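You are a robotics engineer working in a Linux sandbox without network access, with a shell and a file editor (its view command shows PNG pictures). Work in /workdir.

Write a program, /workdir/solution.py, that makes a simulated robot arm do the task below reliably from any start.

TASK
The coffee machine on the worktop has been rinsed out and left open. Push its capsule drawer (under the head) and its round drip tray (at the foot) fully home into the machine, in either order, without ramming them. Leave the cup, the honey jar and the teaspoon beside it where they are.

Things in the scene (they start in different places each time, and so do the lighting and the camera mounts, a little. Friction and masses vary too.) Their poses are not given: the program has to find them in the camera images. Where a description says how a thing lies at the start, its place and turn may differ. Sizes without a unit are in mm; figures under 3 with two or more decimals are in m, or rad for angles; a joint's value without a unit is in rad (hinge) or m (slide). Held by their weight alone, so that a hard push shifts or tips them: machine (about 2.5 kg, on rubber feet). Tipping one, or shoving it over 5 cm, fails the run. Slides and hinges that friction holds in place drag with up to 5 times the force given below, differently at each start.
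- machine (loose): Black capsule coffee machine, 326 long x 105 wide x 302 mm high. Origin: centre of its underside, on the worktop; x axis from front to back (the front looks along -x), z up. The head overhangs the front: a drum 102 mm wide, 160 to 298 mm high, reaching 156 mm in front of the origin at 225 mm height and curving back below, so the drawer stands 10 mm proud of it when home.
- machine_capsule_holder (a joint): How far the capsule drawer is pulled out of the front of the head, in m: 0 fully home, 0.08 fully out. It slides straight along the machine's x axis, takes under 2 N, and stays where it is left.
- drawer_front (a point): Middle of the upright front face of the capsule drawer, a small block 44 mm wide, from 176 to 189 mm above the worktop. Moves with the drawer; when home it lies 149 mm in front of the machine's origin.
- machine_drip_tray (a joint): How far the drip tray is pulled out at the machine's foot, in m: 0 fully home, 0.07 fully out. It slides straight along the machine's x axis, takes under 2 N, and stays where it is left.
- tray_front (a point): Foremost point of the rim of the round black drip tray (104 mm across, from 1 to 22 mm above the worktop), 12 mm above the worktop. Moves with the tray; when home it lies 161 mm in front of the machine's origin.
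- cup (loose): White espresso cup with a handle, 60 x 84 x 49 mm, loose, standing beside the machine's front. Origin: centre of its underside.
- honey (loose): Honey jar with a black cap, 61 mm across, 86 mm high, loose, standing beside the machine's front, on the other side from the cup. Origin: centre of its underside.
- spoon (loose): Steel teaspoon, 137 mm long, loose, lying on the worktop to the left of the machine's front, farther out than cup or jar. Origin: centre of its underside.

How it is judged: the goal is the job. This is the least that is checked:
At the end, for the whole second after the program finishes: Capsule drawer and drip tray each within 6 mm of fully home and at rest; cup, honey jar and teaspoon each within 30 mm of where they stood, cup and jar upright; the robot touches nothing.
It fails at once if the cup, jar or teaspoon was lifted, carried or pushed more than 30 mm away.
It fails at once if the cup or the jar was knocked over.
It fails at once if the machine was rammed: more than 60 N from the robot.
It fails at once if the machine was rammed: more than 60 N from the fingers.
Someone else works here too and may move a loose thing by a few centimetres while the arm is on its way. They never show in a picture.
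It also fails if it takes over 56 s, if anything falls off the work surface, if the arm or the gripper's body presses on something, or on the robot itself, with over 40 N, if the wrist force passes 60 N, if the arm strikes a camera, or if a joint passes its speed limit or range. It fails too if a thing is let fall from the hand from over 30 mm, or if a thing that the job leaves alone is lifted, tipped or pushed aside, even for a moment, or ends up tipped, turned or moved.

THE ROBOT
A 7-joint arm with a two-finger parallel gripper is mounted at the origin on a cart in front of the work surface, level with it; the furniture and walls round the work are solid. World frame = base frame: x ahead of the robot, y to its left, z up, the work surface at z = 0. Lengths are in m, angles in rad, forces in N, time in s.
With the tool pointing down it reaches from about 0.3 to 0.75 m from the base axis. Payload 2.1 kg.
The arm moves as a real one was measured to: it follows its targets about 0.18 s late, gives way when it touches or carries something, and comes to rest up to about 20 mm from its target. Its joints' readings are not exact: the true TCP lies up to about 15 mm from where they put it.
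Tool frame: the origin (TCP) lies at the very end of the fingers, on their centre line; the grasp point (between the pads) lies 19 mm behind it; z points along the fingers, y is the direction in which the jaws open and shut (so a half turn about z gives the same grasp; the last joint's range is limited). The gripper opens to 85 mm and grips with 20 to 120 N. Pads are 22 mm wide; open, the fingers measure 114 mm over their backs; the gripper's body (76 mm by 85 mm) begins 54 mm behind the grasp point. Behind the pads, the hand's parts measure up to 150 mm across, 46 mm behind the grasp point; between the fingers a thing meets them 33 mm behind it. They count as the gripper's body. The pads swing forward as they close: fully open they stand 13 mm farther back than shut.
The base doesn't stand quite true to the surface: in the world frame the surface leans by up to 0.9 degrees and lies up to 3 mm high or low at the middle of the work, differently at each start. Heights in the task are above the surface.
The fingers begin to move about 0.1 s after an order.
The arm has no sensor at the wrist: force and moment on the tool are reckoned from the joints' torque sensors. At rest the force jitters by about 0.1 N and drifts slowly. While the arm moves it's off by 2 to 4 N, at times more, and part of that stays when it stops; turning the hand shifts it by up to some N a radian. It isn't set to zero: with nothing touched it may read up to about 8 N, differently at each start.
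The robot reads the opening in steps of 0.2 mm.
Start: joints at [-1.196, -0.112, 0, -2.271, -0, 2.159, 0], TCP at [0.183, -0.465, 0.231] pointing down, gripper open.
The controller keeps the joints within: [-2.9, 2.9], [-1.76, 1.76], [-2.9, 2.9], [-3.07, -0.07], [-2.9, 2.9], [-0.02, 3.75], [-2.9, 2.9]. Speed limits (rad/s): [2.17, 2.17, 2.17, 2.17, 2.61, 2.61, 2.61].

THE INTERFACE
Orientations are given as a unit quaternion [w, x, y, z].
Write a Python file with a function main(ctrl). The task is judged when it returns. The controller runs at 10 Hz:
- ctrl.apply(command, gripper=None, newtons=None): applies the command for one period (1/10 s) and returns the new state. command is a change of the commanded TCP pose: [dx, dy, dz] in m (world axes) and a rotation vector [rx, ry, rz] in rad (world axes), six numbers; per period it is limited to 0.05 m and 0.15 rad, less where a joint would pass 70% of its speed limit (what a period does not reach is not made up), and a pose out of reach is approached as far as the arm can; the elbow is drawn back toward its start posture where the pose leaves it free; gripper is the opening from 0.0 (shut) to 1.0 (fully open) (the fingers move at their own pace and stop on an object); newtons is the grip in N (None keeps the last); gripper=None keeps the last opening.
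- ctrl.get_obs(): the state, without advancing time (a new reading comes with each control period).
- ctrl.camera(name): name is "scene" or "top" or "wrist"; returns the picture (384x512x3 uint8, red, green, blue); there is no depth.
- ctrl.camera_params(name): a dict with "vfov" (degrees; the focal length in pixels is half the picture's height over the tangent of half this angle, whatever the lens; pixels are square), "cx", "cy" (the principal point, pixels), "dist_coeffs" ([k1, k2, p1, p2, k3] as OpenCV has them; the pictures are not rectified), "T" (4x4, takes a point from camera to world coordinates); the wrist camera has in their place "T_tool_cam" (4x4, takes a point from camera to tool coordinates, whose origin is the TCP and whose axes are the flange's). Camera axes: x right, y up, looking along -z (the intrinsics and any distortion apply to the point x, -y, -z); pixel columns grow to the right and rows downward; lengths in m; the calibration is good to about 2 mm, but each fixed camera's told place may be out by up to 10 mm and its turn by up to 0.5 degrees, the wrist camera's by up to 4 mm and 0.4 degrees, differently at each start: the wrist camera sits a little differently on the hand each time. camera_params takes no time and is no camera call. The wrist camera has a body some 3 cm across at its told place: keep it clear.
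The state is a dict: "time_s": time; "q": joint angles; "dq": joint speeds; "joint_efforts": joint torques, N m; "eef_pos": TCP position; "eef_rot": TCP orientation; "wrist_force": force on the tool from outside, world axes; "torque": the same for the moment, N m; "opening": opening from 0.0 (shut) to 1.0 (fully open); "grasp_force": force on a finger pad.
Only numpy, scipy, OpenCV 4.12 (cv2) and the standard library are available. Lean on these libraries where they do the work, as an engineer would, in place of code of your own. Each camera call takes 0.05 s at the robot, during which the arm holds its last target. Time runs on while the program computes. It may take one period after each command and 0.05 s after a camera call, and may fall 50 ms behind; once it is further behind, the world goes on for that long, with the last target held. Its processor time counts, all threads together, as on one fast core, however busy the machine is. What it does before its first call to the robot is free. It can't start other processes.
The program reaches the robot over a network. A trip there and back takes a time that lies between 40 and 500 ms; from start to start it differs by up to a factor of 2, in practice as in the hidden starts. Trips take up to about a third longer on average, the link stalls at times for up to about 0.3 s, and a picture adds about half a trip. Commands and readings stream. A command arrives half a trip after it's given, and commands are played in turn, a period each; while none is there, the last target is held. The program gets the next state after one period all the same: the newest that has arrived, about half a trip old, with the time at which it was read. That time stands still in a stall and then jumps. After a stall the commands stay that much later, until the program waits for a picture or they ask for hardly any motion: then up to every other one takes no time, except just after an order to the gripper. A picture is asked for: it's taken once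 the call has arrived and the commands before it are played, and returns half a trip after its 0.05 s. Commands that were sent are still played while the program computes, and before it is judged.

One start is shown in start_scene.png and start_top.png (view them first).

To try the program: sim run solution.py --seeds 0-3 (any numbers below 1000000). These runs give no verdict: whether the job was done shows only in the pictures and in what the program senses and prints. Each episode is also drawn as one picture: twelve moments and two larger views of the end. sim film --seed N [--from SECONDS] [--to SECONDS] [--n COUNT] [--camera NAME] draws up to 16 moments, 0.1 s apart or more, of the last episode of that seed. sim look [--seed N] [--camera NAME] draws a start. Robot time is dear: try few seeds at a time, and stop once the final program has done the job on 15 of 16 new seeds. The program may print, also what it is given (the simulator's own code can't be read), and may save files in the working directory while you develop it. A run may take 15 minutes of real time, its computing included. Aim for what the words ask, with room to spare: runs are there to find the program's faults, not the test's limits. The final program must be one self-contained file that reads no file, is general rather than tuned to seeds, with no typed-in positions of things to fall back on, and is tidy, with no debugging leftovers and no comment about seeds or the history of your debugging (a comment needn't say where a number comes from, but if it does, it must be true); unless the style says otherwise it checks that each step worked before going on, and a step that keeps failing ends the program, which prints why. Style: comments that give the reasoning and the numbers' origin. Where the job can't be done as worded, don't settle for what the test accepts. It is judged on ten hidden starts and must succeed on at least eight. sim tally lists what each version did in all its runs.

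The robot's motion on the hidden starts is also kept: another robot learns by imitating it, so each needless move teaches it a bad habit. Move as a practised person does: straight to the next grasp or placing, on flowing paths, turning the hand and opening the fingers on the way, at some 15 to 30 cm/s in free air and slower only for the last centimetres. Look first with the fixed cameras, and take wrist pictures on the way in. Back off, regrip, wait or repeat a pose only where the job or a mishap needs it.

View /workdir/start_scene.png

View /workdir/start_top.png

```bash
cd /workdir; ls -la; sim --help; sim run --help; sim look --help; sim film --help; nproc; python3 -V
```

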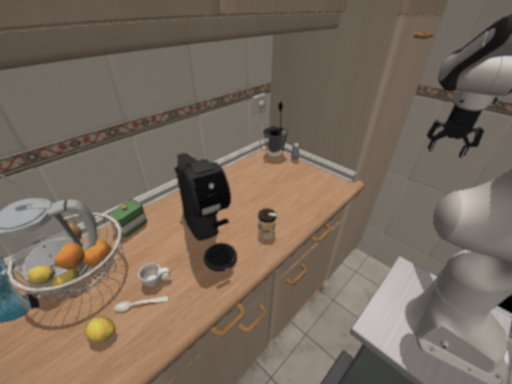

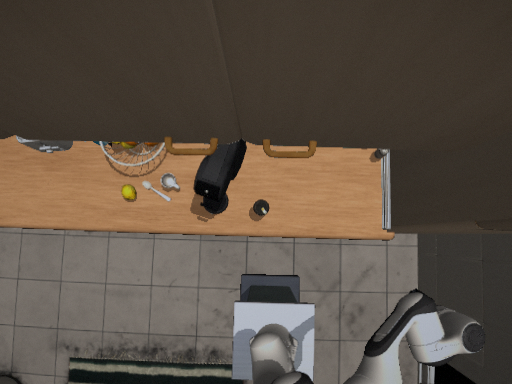

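```text
total 516
drwxr-xr-x  3 agent agent   4096 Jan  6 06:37 .
drwxr-xr-x 23 root  root    4096 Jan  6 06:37 ..
drwxr-xr-x  2 agent agent   4096 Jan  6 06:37 pics
-rw-r--r--  1 agent agent 244153 Jan  1  1970 start_scene.png
-rw-r--r--  1 agent agent 267699 Jan  1  1970 start_top.png
usage: sim [-h] {run,look,film,tally} ...

positional arguments:
  {run,look,film,tally}

options:
  -h, --help            show this help message and exit
usage: sim run [-h] [--seeds SEEDS] [--film] program

positional arguments:
  program

options:
  -h, --help     show this help message and exit
  --seeds SEEDS
  --film
usage: sim look [-h] [--seed SEED] [--camera CAMERA]

options:
  -h, --help       show this help message and exit
  --seed SEED
  --camera CAMERA
usage: sim film [-h] [--seed SEED] [--from START] [--to STOP] [--n N]
                [--camera CAMERA]

options:
  -h, --help       show this help message and exit
  --seed SEED
  --from START
  --to STOP
  --n N
  --camera CAMERA
4
Python 3.13.15
```

```bash
cd /workdir; mkdir -p data; cat > probe.py <<'E'
import numpy as np, cv2, pickle, time, os
def main(ctrl):
    d={}
    o=ctrl.get_obs(); d['obs']=o
    for c in ('scene','top','wrist'):
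        d[c]=ctrl.camera(c); d[c+'_p']=ctrl.camera_params(c)
        print(c,ctrl.get_obs()['time_s'],d[c+'_p'])
    print(o)
    n=len([f for f in os.listdir('/workdir/data') if f.startswith('p')])
    pickle.dump(d,open('/workdir/data/p%02d.pkl'%n,'wb'))
E
sim run probe.py --seeds 0-1; ls data pics; python3 -c "import cv2,scipy,matplotlib;print(1)"
```

```text
seed 0: ran (1.85 s)
  peaks (forces smoothed over 0.04 s; joint_speed as a share of its limit): {'wrist_N': 0.05, 'joint_speed': 0.0}
  printed:
    scene 0.1417 {'vfov': 73.26632103391444, 'cx': 251.79194177949205, 'cy': 193.65831763758476, 'dist_coeffs': array([-0.03108426,  0.        ,  0.        ,  0.        ,  0.        ]), 'T': array([[-0.75818463,  0.39355095, -0.51987856,  0.13541166],
           [-0.65149985, -0.48968212,  0.57944747,  0.53920894],
           [-0.02653313,  0.77802897,  0.62766784,  0.65086393],
           [ 0.        ,  0.        ,  0.        ,  1.        ]])}
    top 0.325 {'vfov': 56.13313588319714, 'cx': 261.50835835069034, 'cy': 186.78960111842815, 'dist_coeffs': array([-0.06851794,  0.        ,  0.        ,  0.        ,  0.        ]), 'T': array([[-1.93183190e-04,  9.92962879e-01, -1.18425859e-01,
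             4.48592727e-01],
           [-9.99977388e-01, -9.87887699e-04, -6.65190018e-03,
             8.10108684e-02],
           [-6.72208140e-03,  1.18421896e-01,  9.92940617e-01,
             1.43779904e+00],
           [ 0.00000000e+00,  0.00000000e+00,  0.00000000e+00,
             1.00000000e+00]])}
    wrist 0.5083 {'vfov': 69.78218843456668, 'cx': 254.23039216506962, 'cy': 186.53618629030768, 'dist_coeffs': array([-0.02381513,  0.        ,  0.        ,  0.        ,  0.        ]), 'T_tool_cam': array([[ 5.73696395e-04, -9.47011057e-01, -3.21200451e-01,
            -8.31206920e-02],
           [-9.99999493e-01, -2.77561553e-04, -9.67751583e-04,
             6.38655811e-03],
           [ 8.27318553e-04,  3.21200843e-01, -9.47010736e-01,
            -1.42979684e-01],
           [ 0.00000000e+00,  0.00000000e+00,  0.00000000e+00,
             1.00000000e+00]])}
    {'time_s': 0.0, 'q': array([-1.19601501e+00, -1.11838316e-01,  2.90274176e-05, -2.27373456e+00,
           -3.09615463e-08,  2.15916783e+00,  2.84288449e-05]), 'dq': array([-0.00083674, -0.00029865, -0.00051085, -0.00026496,  0.00046667,
            0.00226965,  0.00030376]), 'joint_efforts': array([ -1.33404958, -27.88731072,  -1.4094853 ,  24.5539531 ,
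             0.30927675,   3.11650711,   0.04932515]), 'eef_pos': array([ 0.18259847, -0.464147  ,  0.23010282]), 'eef_rot': array([-7.66664376e-04,  8.26458374e-01, -5.62996176e-01, -1.12840489e-03]), 'wrist_force': array([ 1.81120874,  1.77928033, -2.87173131]), 'torque': array([ 0.27458021, -0.16942101,  0.06643848]), 'grasp_force': 0.0, 'opening': 0.9988992974238876}
seed 1: ran (1.68 s)
  peaks (forces smoothed over 0.04 s; joint_speed as a share of its limit): {'wrist_N': 0.06, 'joint_speed': 0.0}
  printed:
    scene 0.1 {'vfov': 73.26632103391444, 'cx': 251.79194177949205, 'cy': 193.65831763758476, 'dist_coeffs': array([-0.03108426,  0.        ,  0.        ,  0.        ,  0.        ]), 'T': array([[-0.71927669,  0.43826716, -0.5390389 ,  0.16116002],
           [-0.69471533, -0.44993794,  0.56118309,  0.56470913],
           [ 0.00341407,  0.7781245 ,  0.62810079,  0.64787321],
           [ 0.        ,  0.        ,  0.        ,  1.        ]])}
    top 0.2333 {'vfov': 56.13313588319714, 'cx': 261.50835835069034, 'cy': 186.78960111842815, 'dist_coeffs': array([-0.06851794,  0.        ,  0.        ,  0.        ,  0.        ]), 'T': array([[-0.01905514,  0.99643425, -0.08219295,  0.4607852 ],
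           [-0.99981315, -0.01872336,  0.00480557,  0.08500681],
           [ 0.00324951,  0.08226917,  0.99660485,  1.4289309 ],
           [ 0.        ,  0.        ,  0.        ,  1.        ]])}
    wrist 0.3583 {'vfov': 69.78218843456668, 'cx': 254.23039216506962, 'cy': 186.53618629030768, 'dist_coeffs': array([-0.02381513,  0.        ,  0.        ,  0.        ,  0.        ]), 'T_tool_cam': array([[ 5.73696395e-04, -9.47011057e-01, -3.21200451e-01,
            -8.31205406e-02],
           [-9.99999493e-01, -2.77561553e-04, -9.67751583e-04,
             6.38491083e-03],
           [ 8.27318553e-04,  3.21200843e-01, -9.47010736e-01,
            -1.42979919e-01],
           [ 0.00000000e+00,  0.00000000e+00,  0.00000000e+00,
             1.00000000e+00]])}
    {'time_s': 0.0, 'q': array([-1.19599669e+00, -1.11818334e-01,  3.36328191e-06, -2.27375035e+00,
            5.12171963e-06,  2.15921496e+00, -7.77182019e-06]), 'dq': array([-0.00087479,  0.00042716,  0.00051677,  0.00131359,  0.00039995,
            0.00039598,  0.00031501]), 'joint_efforts': array([  0.96393254, -26.96654485,   0.91390304,  22.46534911,
             0.63958596,   2.33246934,  -0.06117556]), 'eef_pos': array([ 0.18259792, -0.46415199,  0.23008983]), 'eef_rot': array([-7.66444177e-04,  8.26465745e-01, -5.62985370e-01, -1.12168216e-03]), 'wrist_force': array([-0.20521782, -2.90964482, -0.77325363]), 'torque': array([-0.011039  , -0.0019391 , -0.03237215]), 'grasp_force': 0.0, 'opening': 0.9988992974238876}
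2 run
data:
p00.pkl
p01.pkl

pics:
Traceback (most recent call last):
  File "<string>", line 1, in <module>
    import cv2,scipy,matplotlib;print(1)
    ^^^^^^^^^^^^^^^^^^^^^^^^^^^
ModuleNotFoundError: No module named 'matplotlib'
```

```bash
cd /workdir; sed -i '/print(/d' probe.py; sim run probe.py --seeds 2-11 | grep seed; sim look --seed 3 --camera wrist; ls pics; cat > mont.py <<'E'
import pickle,cv2,numpy as np,glob
D=[pickle.load(open(f,'rb')) for f in sorted(glob.glob('data/p*.pkl'))]
for c,(x0,y0,x1,y1),s in (('scene',(90,110,350,330),2),('top',(140,115,370,255),2.25)):
    ims=[cv2.resize(d[c][y0:y1,x0:x1,::-1],None,fx=s,fy=s,interpolation=cv2.INTER_CUBIC) for d in D]
    cv2.imwrite(f'pics/m_{c}.png',np.vstack([np.hstack(ims[i:i+4]) for i in range(0,12,4)]))
cv2.imwrite('pics/w.png',D[0]['wrist'][...,::-1])
for d in D: print(d['scene_p']['T'][:3,3].round(3),d['top_p']['T'][:3,3].round(3),d['wrist_p']['T_tool_cam'][:3,3].round(4), d['obs']['time_s'])
E
python3 mont.py
```

View /workdir/pics/m_scene.png

View /workdir/pics/m_top.png

View /workdir/pics/w.png

```text
seed 2: ran (1.84 s)
seed 3: ran (1.84 s)
seed 4: ran (1.72 s)
seed 5: ran (1.84 s)
seed 6: ran (1.7 s)
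seed 7: ran (1.85 s)
seed 8: ran (1.71 s)
seed 9: ran (1.91 s)
seed 10: ran (1.82 s)
seed 11: ran (1.79 s)
picture: /workdir/pics/look_1.png
look_1.png
[0.161 0.565 0.648] [0.461 0.085 1.429] [-0.0831  0.0064 -0.143 ] 0.0
[0.135 0.539 0.651] [0.449 0.081 1.438] [-0.0831  0.0064 -0.143 ] 0.0
[0.128 0.541 0.652] [0.429 0.059 1.46 ] [-0.0831  0.0064 -0.143 ] 0.0
[0.144 0.566 0.649] [0.422 0.062 1.453] [-0.0831  0.0064 -0.143 ] 0.0
[0.152 0.572 0.674] [0.459 0.085 1.426] [-0.0831  0.0064 -0.143 ] 0.0
[0.13  0.557 0.646] [0.426 0.068 1.45 ] [-0.0831  0.0064 -0.143 ] 0.0
[0.161 0.574 0.677] [0.443 0.059 1.461] [-0.0831  0.0064 -0.143 ] 0.0
[0.116 0.547 0.642] [0.433 0.073 1.425] [-0.0831  0.0064 -0.143 ] 0.0
[0.126 0.567 0.663] [0.428 0.087 1.45 ] [-0.0831  0.0064 -0.143 ] 0.0
[0.136 0.582 0.644] [0.437 0.086 1.454] [-0.0831  0.0064 -0.143 ] 0.0
[0.129 0.566 0.651] [0.45  0.067 1.462] [-0.0831  0.0064 -0.143 ] 0.0
[0.118 0.573 0.654] [0.412 0.086 1.423] [-0.0831  0.0064 -0.143 ] 0.0
```

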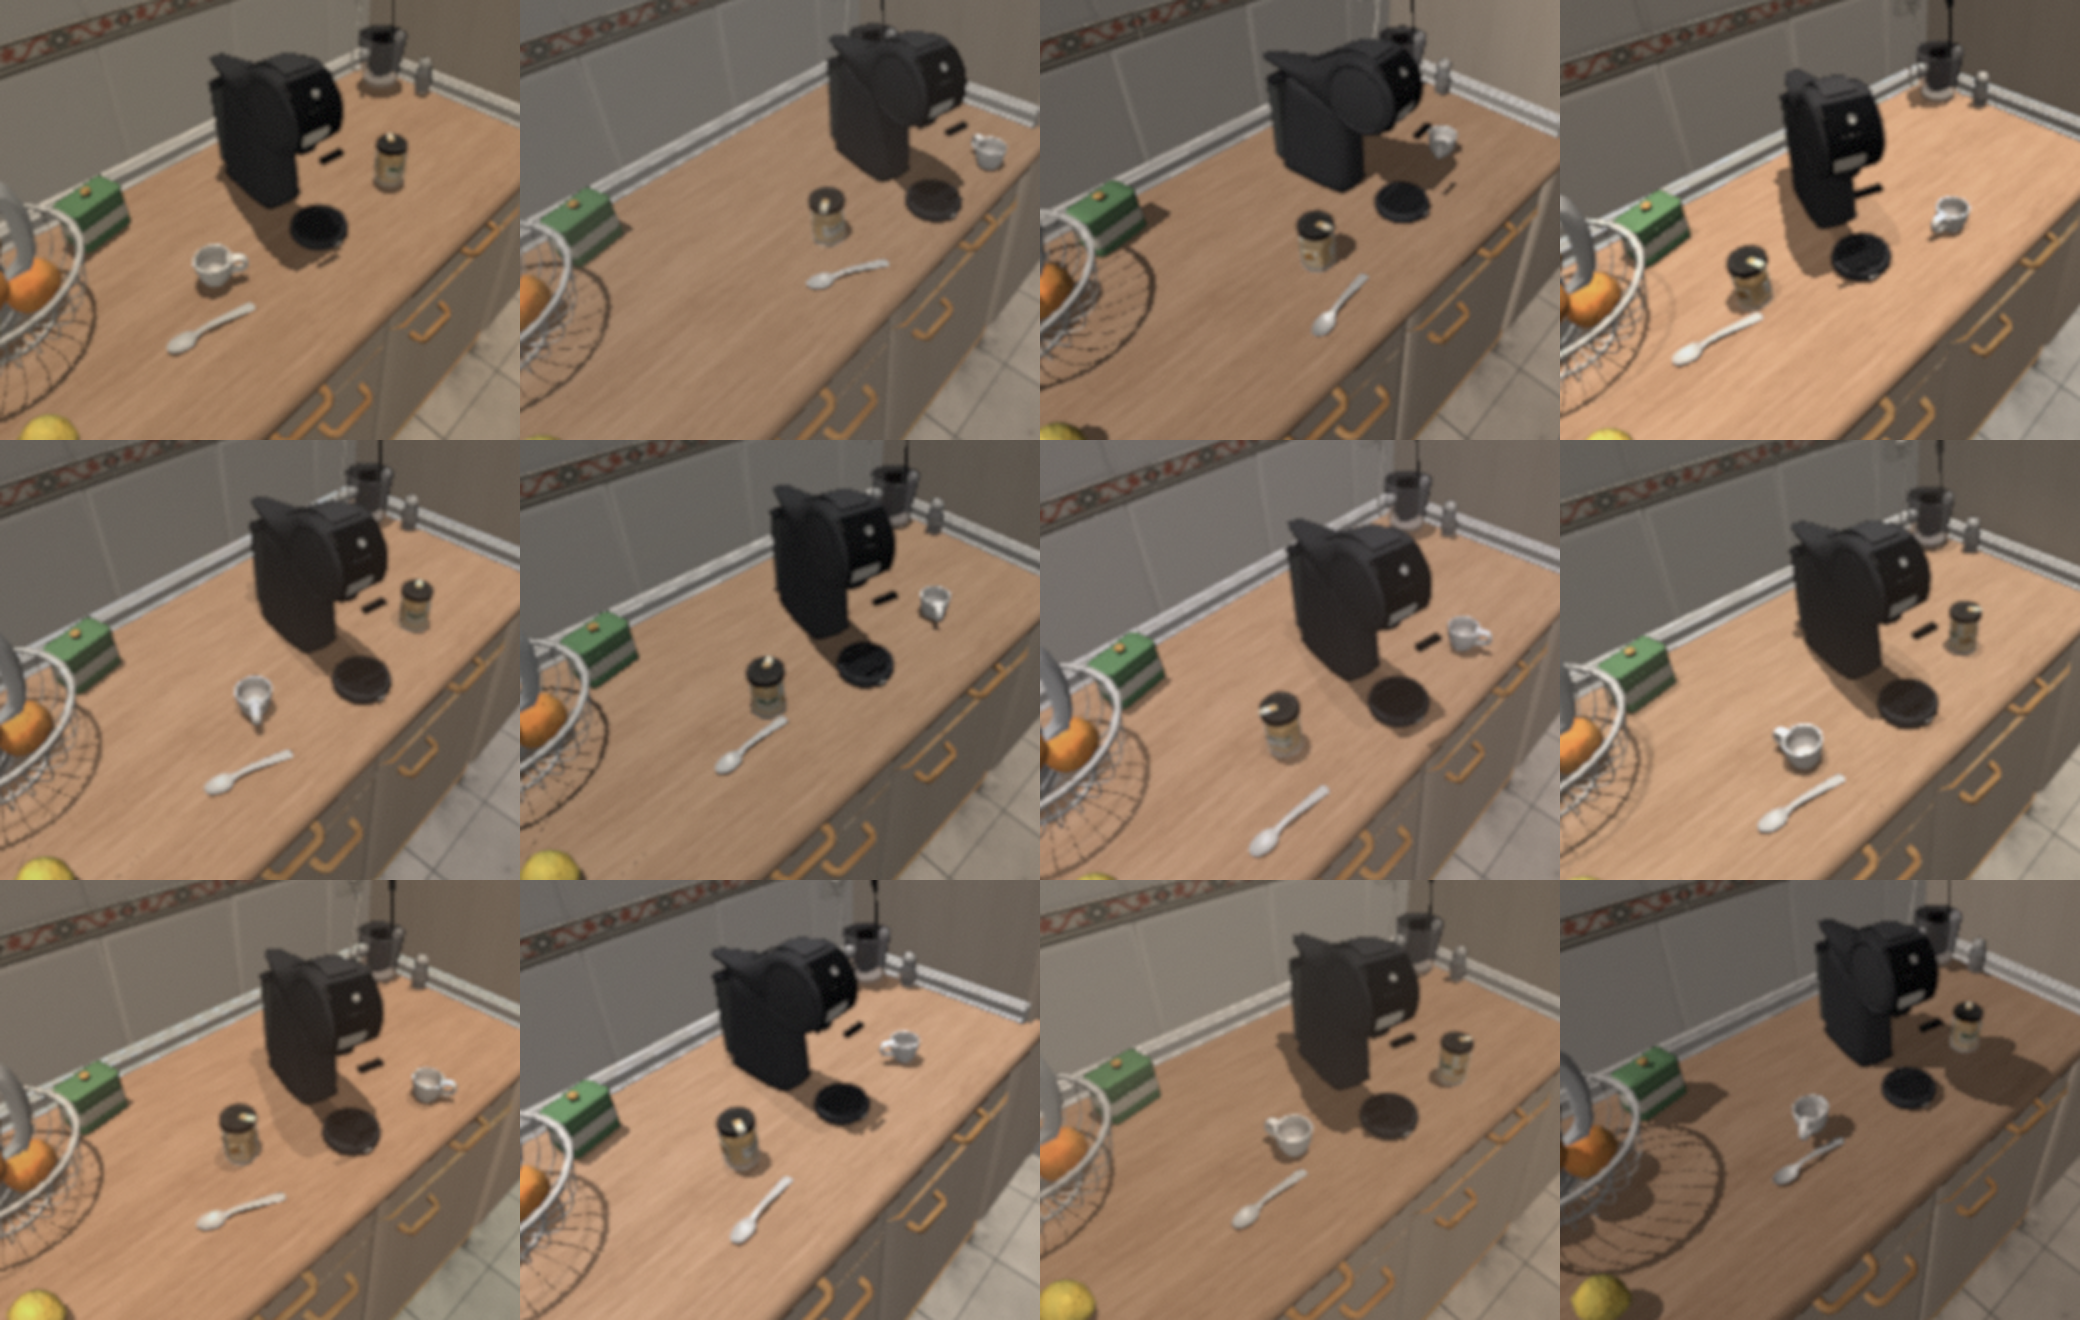

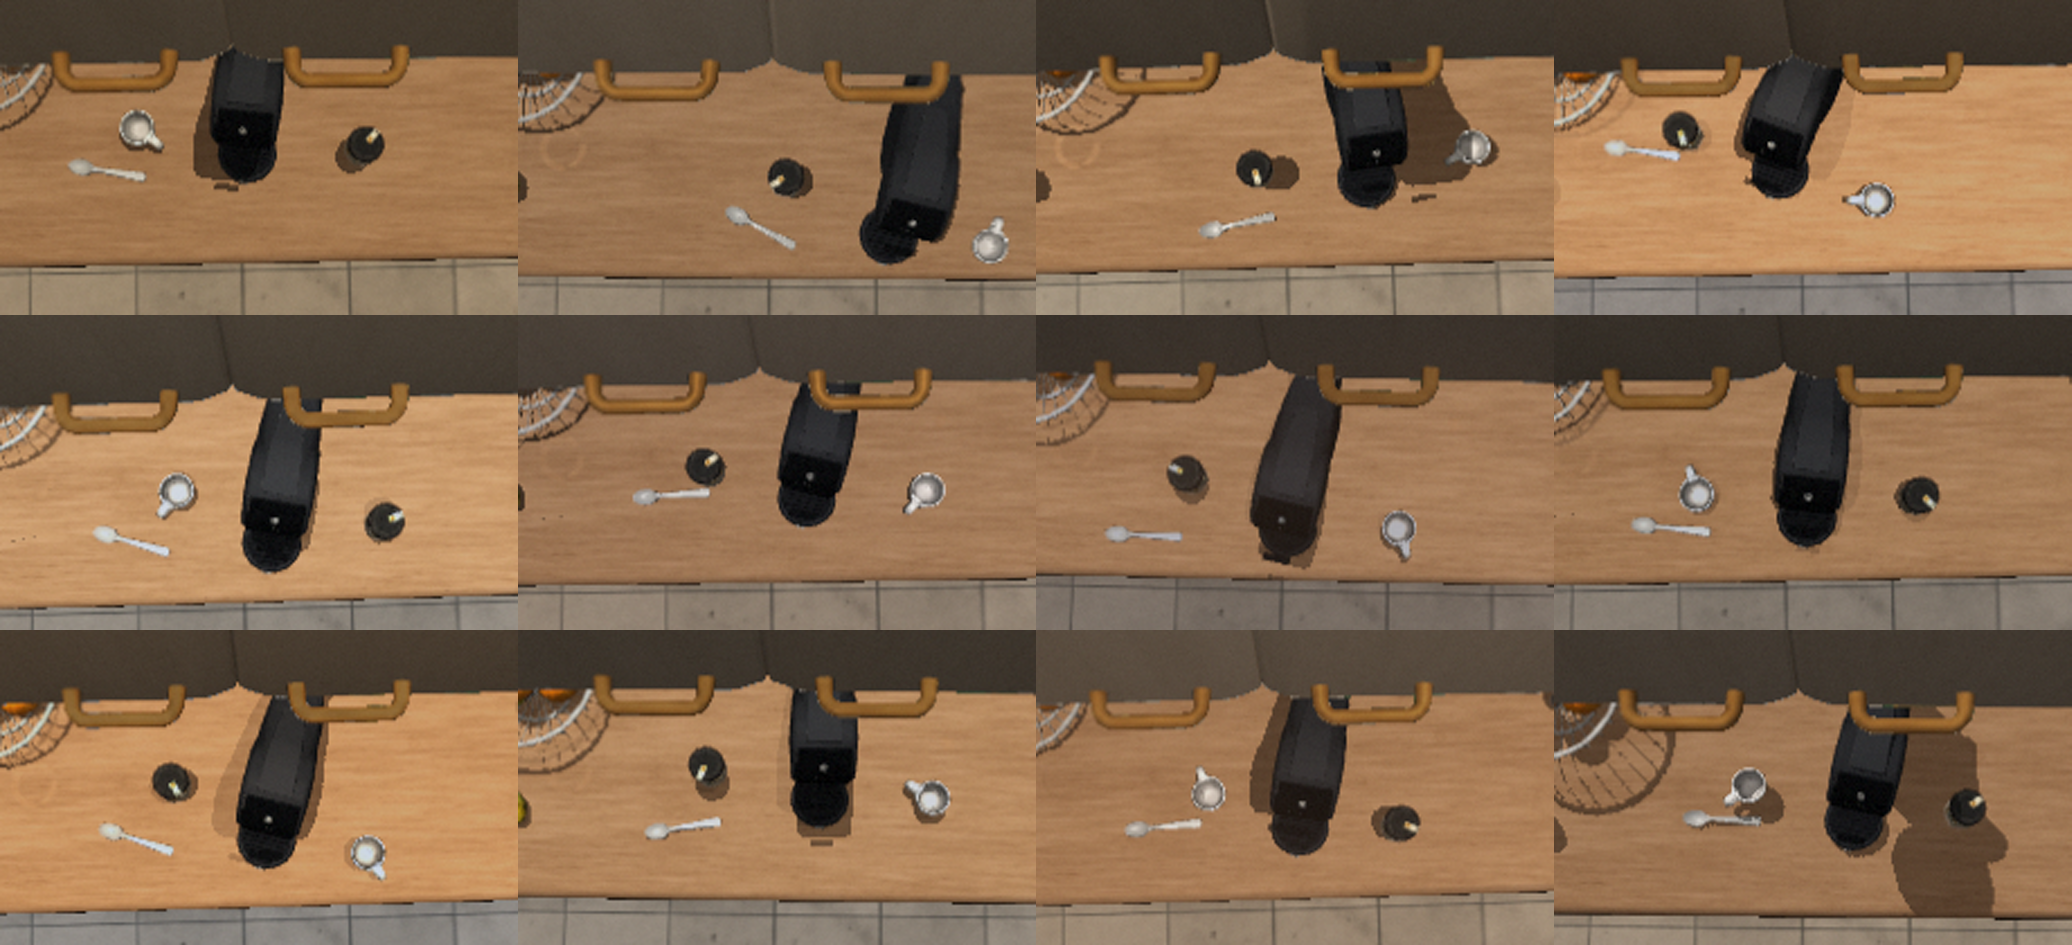

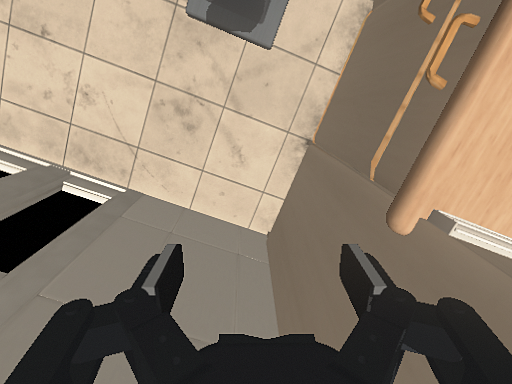

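```bash
cd /workdir; cat > kin.py <<'E'
import numpy as np
from scipy.spatial.transform import Rotation as Rot
from scipy.optimize import least_squares
DH=[(0,.333,0),(0,0,-np.pi/2),(0,.316,np.pi/2),(.0825,0,np.pi/2),(-.0825,.384,-np.pi/2),(0,0,np.pi/2),(.088,0,np.pi/2)]
L=0.107+0.1558
def frames(q):
    T=np.eye(4);F=[]
    for (a,d,al),t in zip(DH,q):
        ca,sa,c,s=np.cos(al),np.sin(al),np.cos(t),np.sin(t)
        T=T@np.array([[c,-s,0,a],[s*ca,c*ca,-sa,-sa*d],[s*sa,c*sa,ca,ca*d],[0,0,0,1]]);F.append(T)
    E=np.eye(4);E[2,3]=L;F.append(T@E);return F
def toolR(yaw,tilt): return (Rot.from_euler('z',yaw)*Rot.from_euler('y',-tilt)*Rot.from_euler('x',np.pi)).as_matrix()
q0=np.array([-1.196,-0.112,0,-2.271,0,2.159,0])
def ik(p,R,q=None):
    q=np.r_[0,q0[1:]] if q is None else q
    def f(q):
        T=frames(q)[-1]; return np.r_[T[:3,3]-p,.3*Rot.from_matrix(T[:3,:3]@R.T).as_rotvec(),1e-3*q[2]]
    r=least_squares(f,q); return r.x
if __name__=='__main__':
    np.set_printoptions(precision=3,suppress=True)
    print(frames([-1.19601501,-0.111838316,0,-2.27373456,0,2.15916783,0])[-1])
    for tilt in (25,35,45):
      for x,y,yaw in ((.33,0,0),(.38,0,0),(.45,0,0),(.38,.15,-.4),(.38,-.1,.4)):
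        for z in (.012,.18):
            q=ik(np.array([x,y,z]),toolR(yaw,np.radians(tilt)));F=frames(q)
            print(tilt,x,y,yaw,z,q,F[5][:3,3])
E
python3 kin.py
cat > z.py <<'E'
import pickle,cv2,numpy as np,glob
D=[pickle.load(open(f,'rb')) for f in sorted(glob.glob('data/p*.pkl'))]
g=lambda im:(255*(im/255.)**.5).astype(np.uint8)
ims=[cv2.resize(g(D[i]['scene'][115:255,x:x+120,::-1]),None,fx=5,fy=5,interpolation=cv2.INTER_CUBIC) for i,x in ((0,180),(2,190),(3,185),(9,175),(1,230),(6,195))]
cv2.imwrite('pics/z.png',np.vstack([np.hstack(ims[:3]),np.hstack(ims[3:])]))
E
python3 z.py
```

View /workdir/pics/z.png

```text
[[ 0.366 -0.931 -0.001  0.183]
 [-0.931 -0.366  0.003 -0.464]
 [-0.003  0.    -1.     0.248]
 [ 0.     0.     0.     1.   ]]
25 0.33 0 0 0.012 [ 0.     0.341  0.    -3.125  0.     3.902  0.   ] [0.139 0.    0.213]
25 0.33 0 0 0.18 [ 0.    -0.86  -0.    -3.239 -0.     2.815  0.   ] [ 0.139 -0.     0.381]
25 0.38 0 0 0.012 [ 0.     0.328  0.    -3.002  0.     3.766  0.   ] [0.189 0.    0.213]
25 0.38 0 0 0.18 [ 0.    -0.578  0.    -3.09  -0.     2.948  0.   ] [ 0.189 -0.     0.381]
25 0.45 0 0 0.012 [ 0.     0.361 -0.    -2.812  0.     3.61   0.   ] [0.259 0.    0.213]
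25 0.45 0 0 0.18 [ 0.    -0.311  0.    -2.88  -0.     3.006  0.   ] [ 0.259 -0.     0.381]
25 0.38 0.15 -0.4 0.012 [ 0.847  0.418  0.    -2.627  1.455  3.557 -0.228] [0.214 0.242 0.214]
25 0.38 0.15 -0.4 0.18 [ 0.458 -0.399  0.    -2.846 -0.716  2.632  1.459] [0.235 0.116 0.414]
25 0.38 -0.1 0.4 0.012 [-0.701  0.366 -0.    -2.794 -1.065  3.587 -0.039] [ 0.203 -0.171  0.213]
25 0.38 -0.1 0.4 0.18 [-0.313 -0.476 -0.    -2.926  0.695  2.695 -1.309] [ 0.226 -0.073  0.409]
35 0.33 0 0 0.012 [ 0.    -2.333  0.    -4.109  0.     2.388 -0.   ] [ 0.107 -0.     0.177]
35 0.33 0 0 0.18 [ 0.    -0.901 -0.    -3.37  -0.     3.08   0.   ] [ 0.107 -0.     0.345]
35 0.38 0 0 0.012 [ 0.     0.537  0.    -3.009  0.     4.157  0.   ] [0.157 0.    0.177]
35 0.38 0 0 0.18 [-0.    -0.553 -0.    -3.206 -0.     3.264  0.   ] [ 0.157 -0.     0.345]
35 0.45 0 0 0.012 [ 0.     0.505  0.    -2.843  0.     3.959  0.   ] [0.227 0.    0.177]
35 0.45 0 0 0.18 [ 0.    -0.279  0.    -2.991  0.     3.323 -0.   ] [0.227 0.    0.345]
35 0.38 0.15 -0.4 0.012 [-2.499 -3.121 -0.    -2.447 -0.592  5.19   3.794] [0.315 0.236 0.267]
35 0.38 0.15 -0.4 0.18 [ 0.501 -0.404  0.    -2.869 -1.089  2.61   1.828] [0.225 0.123 0.408]
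35 0.38 -0.1 0.4 0.012 [ 1.104 -2.214 -1.764 -2.678  0.988  4.597 -2.977] [ 0.301 -0.118  0.277]
35 0.38 -0.1 0.4 0.18 [-0.329 -0.486  0.    -2.952  1.133  2.706 -1.725] [ 0.218 -0.074  0.403]
45 0.33 0 0 0.012 [ 0.    -2.206  0.    -4.184 -0.     2.763  0.   ] [ 0.082 -0.     0.136]
45 0.33 0 0 0.18 [ 0.    -0.692 -0.    -3.45   0.     3.544 -0.   ] [0.082 0.    0.304]
45 0.38 0 0 0.012 [ 0.    -2.472  0.    -4.257 -0.     2.57   0.   ] [0.132 0.    0.136]
45 0.38 0 0 0.18 [ 0.    -0.375  0.    -3.278  0.     3.689 -0.   ] [0.132 0.    0.304]
45 0.45 0 0 0.012 [ 0.     0.694  0.    -2.822 -0.     4.301  0.   ] [0.202 0.    0.136]
45 0.45 0 0 0.18 [ 0.    -0.155 -0.    -3.063  0.     3.693 -0.   ] [0.202 0.    0.304]
45 0.38 0.15 -0.4 0.012 [-0.86  -2.166  1.779 -2.616 -1.163  4.342  3.245] [0.269 0.207 0.26 ]
45 0.38 0.15 -0.4 0.18 [ 0.589 -0.386  0.    -2.882 -1.377  2.496  2.152] [0.212 0.141 0.4  ]
45 0.38 -0.1 0.4 0.012 [ 0.98  -1.839 -1.856 -2.787  1.01   4.105 -2.857] [ 0.254 -0.126  0.258]
45 0.38 -0.1 0.4 0.18 [-0.408 -0.479 -0.    -2.964  1.484  2.603 -2.107] [ 0.209 -0.09   0.398]
```

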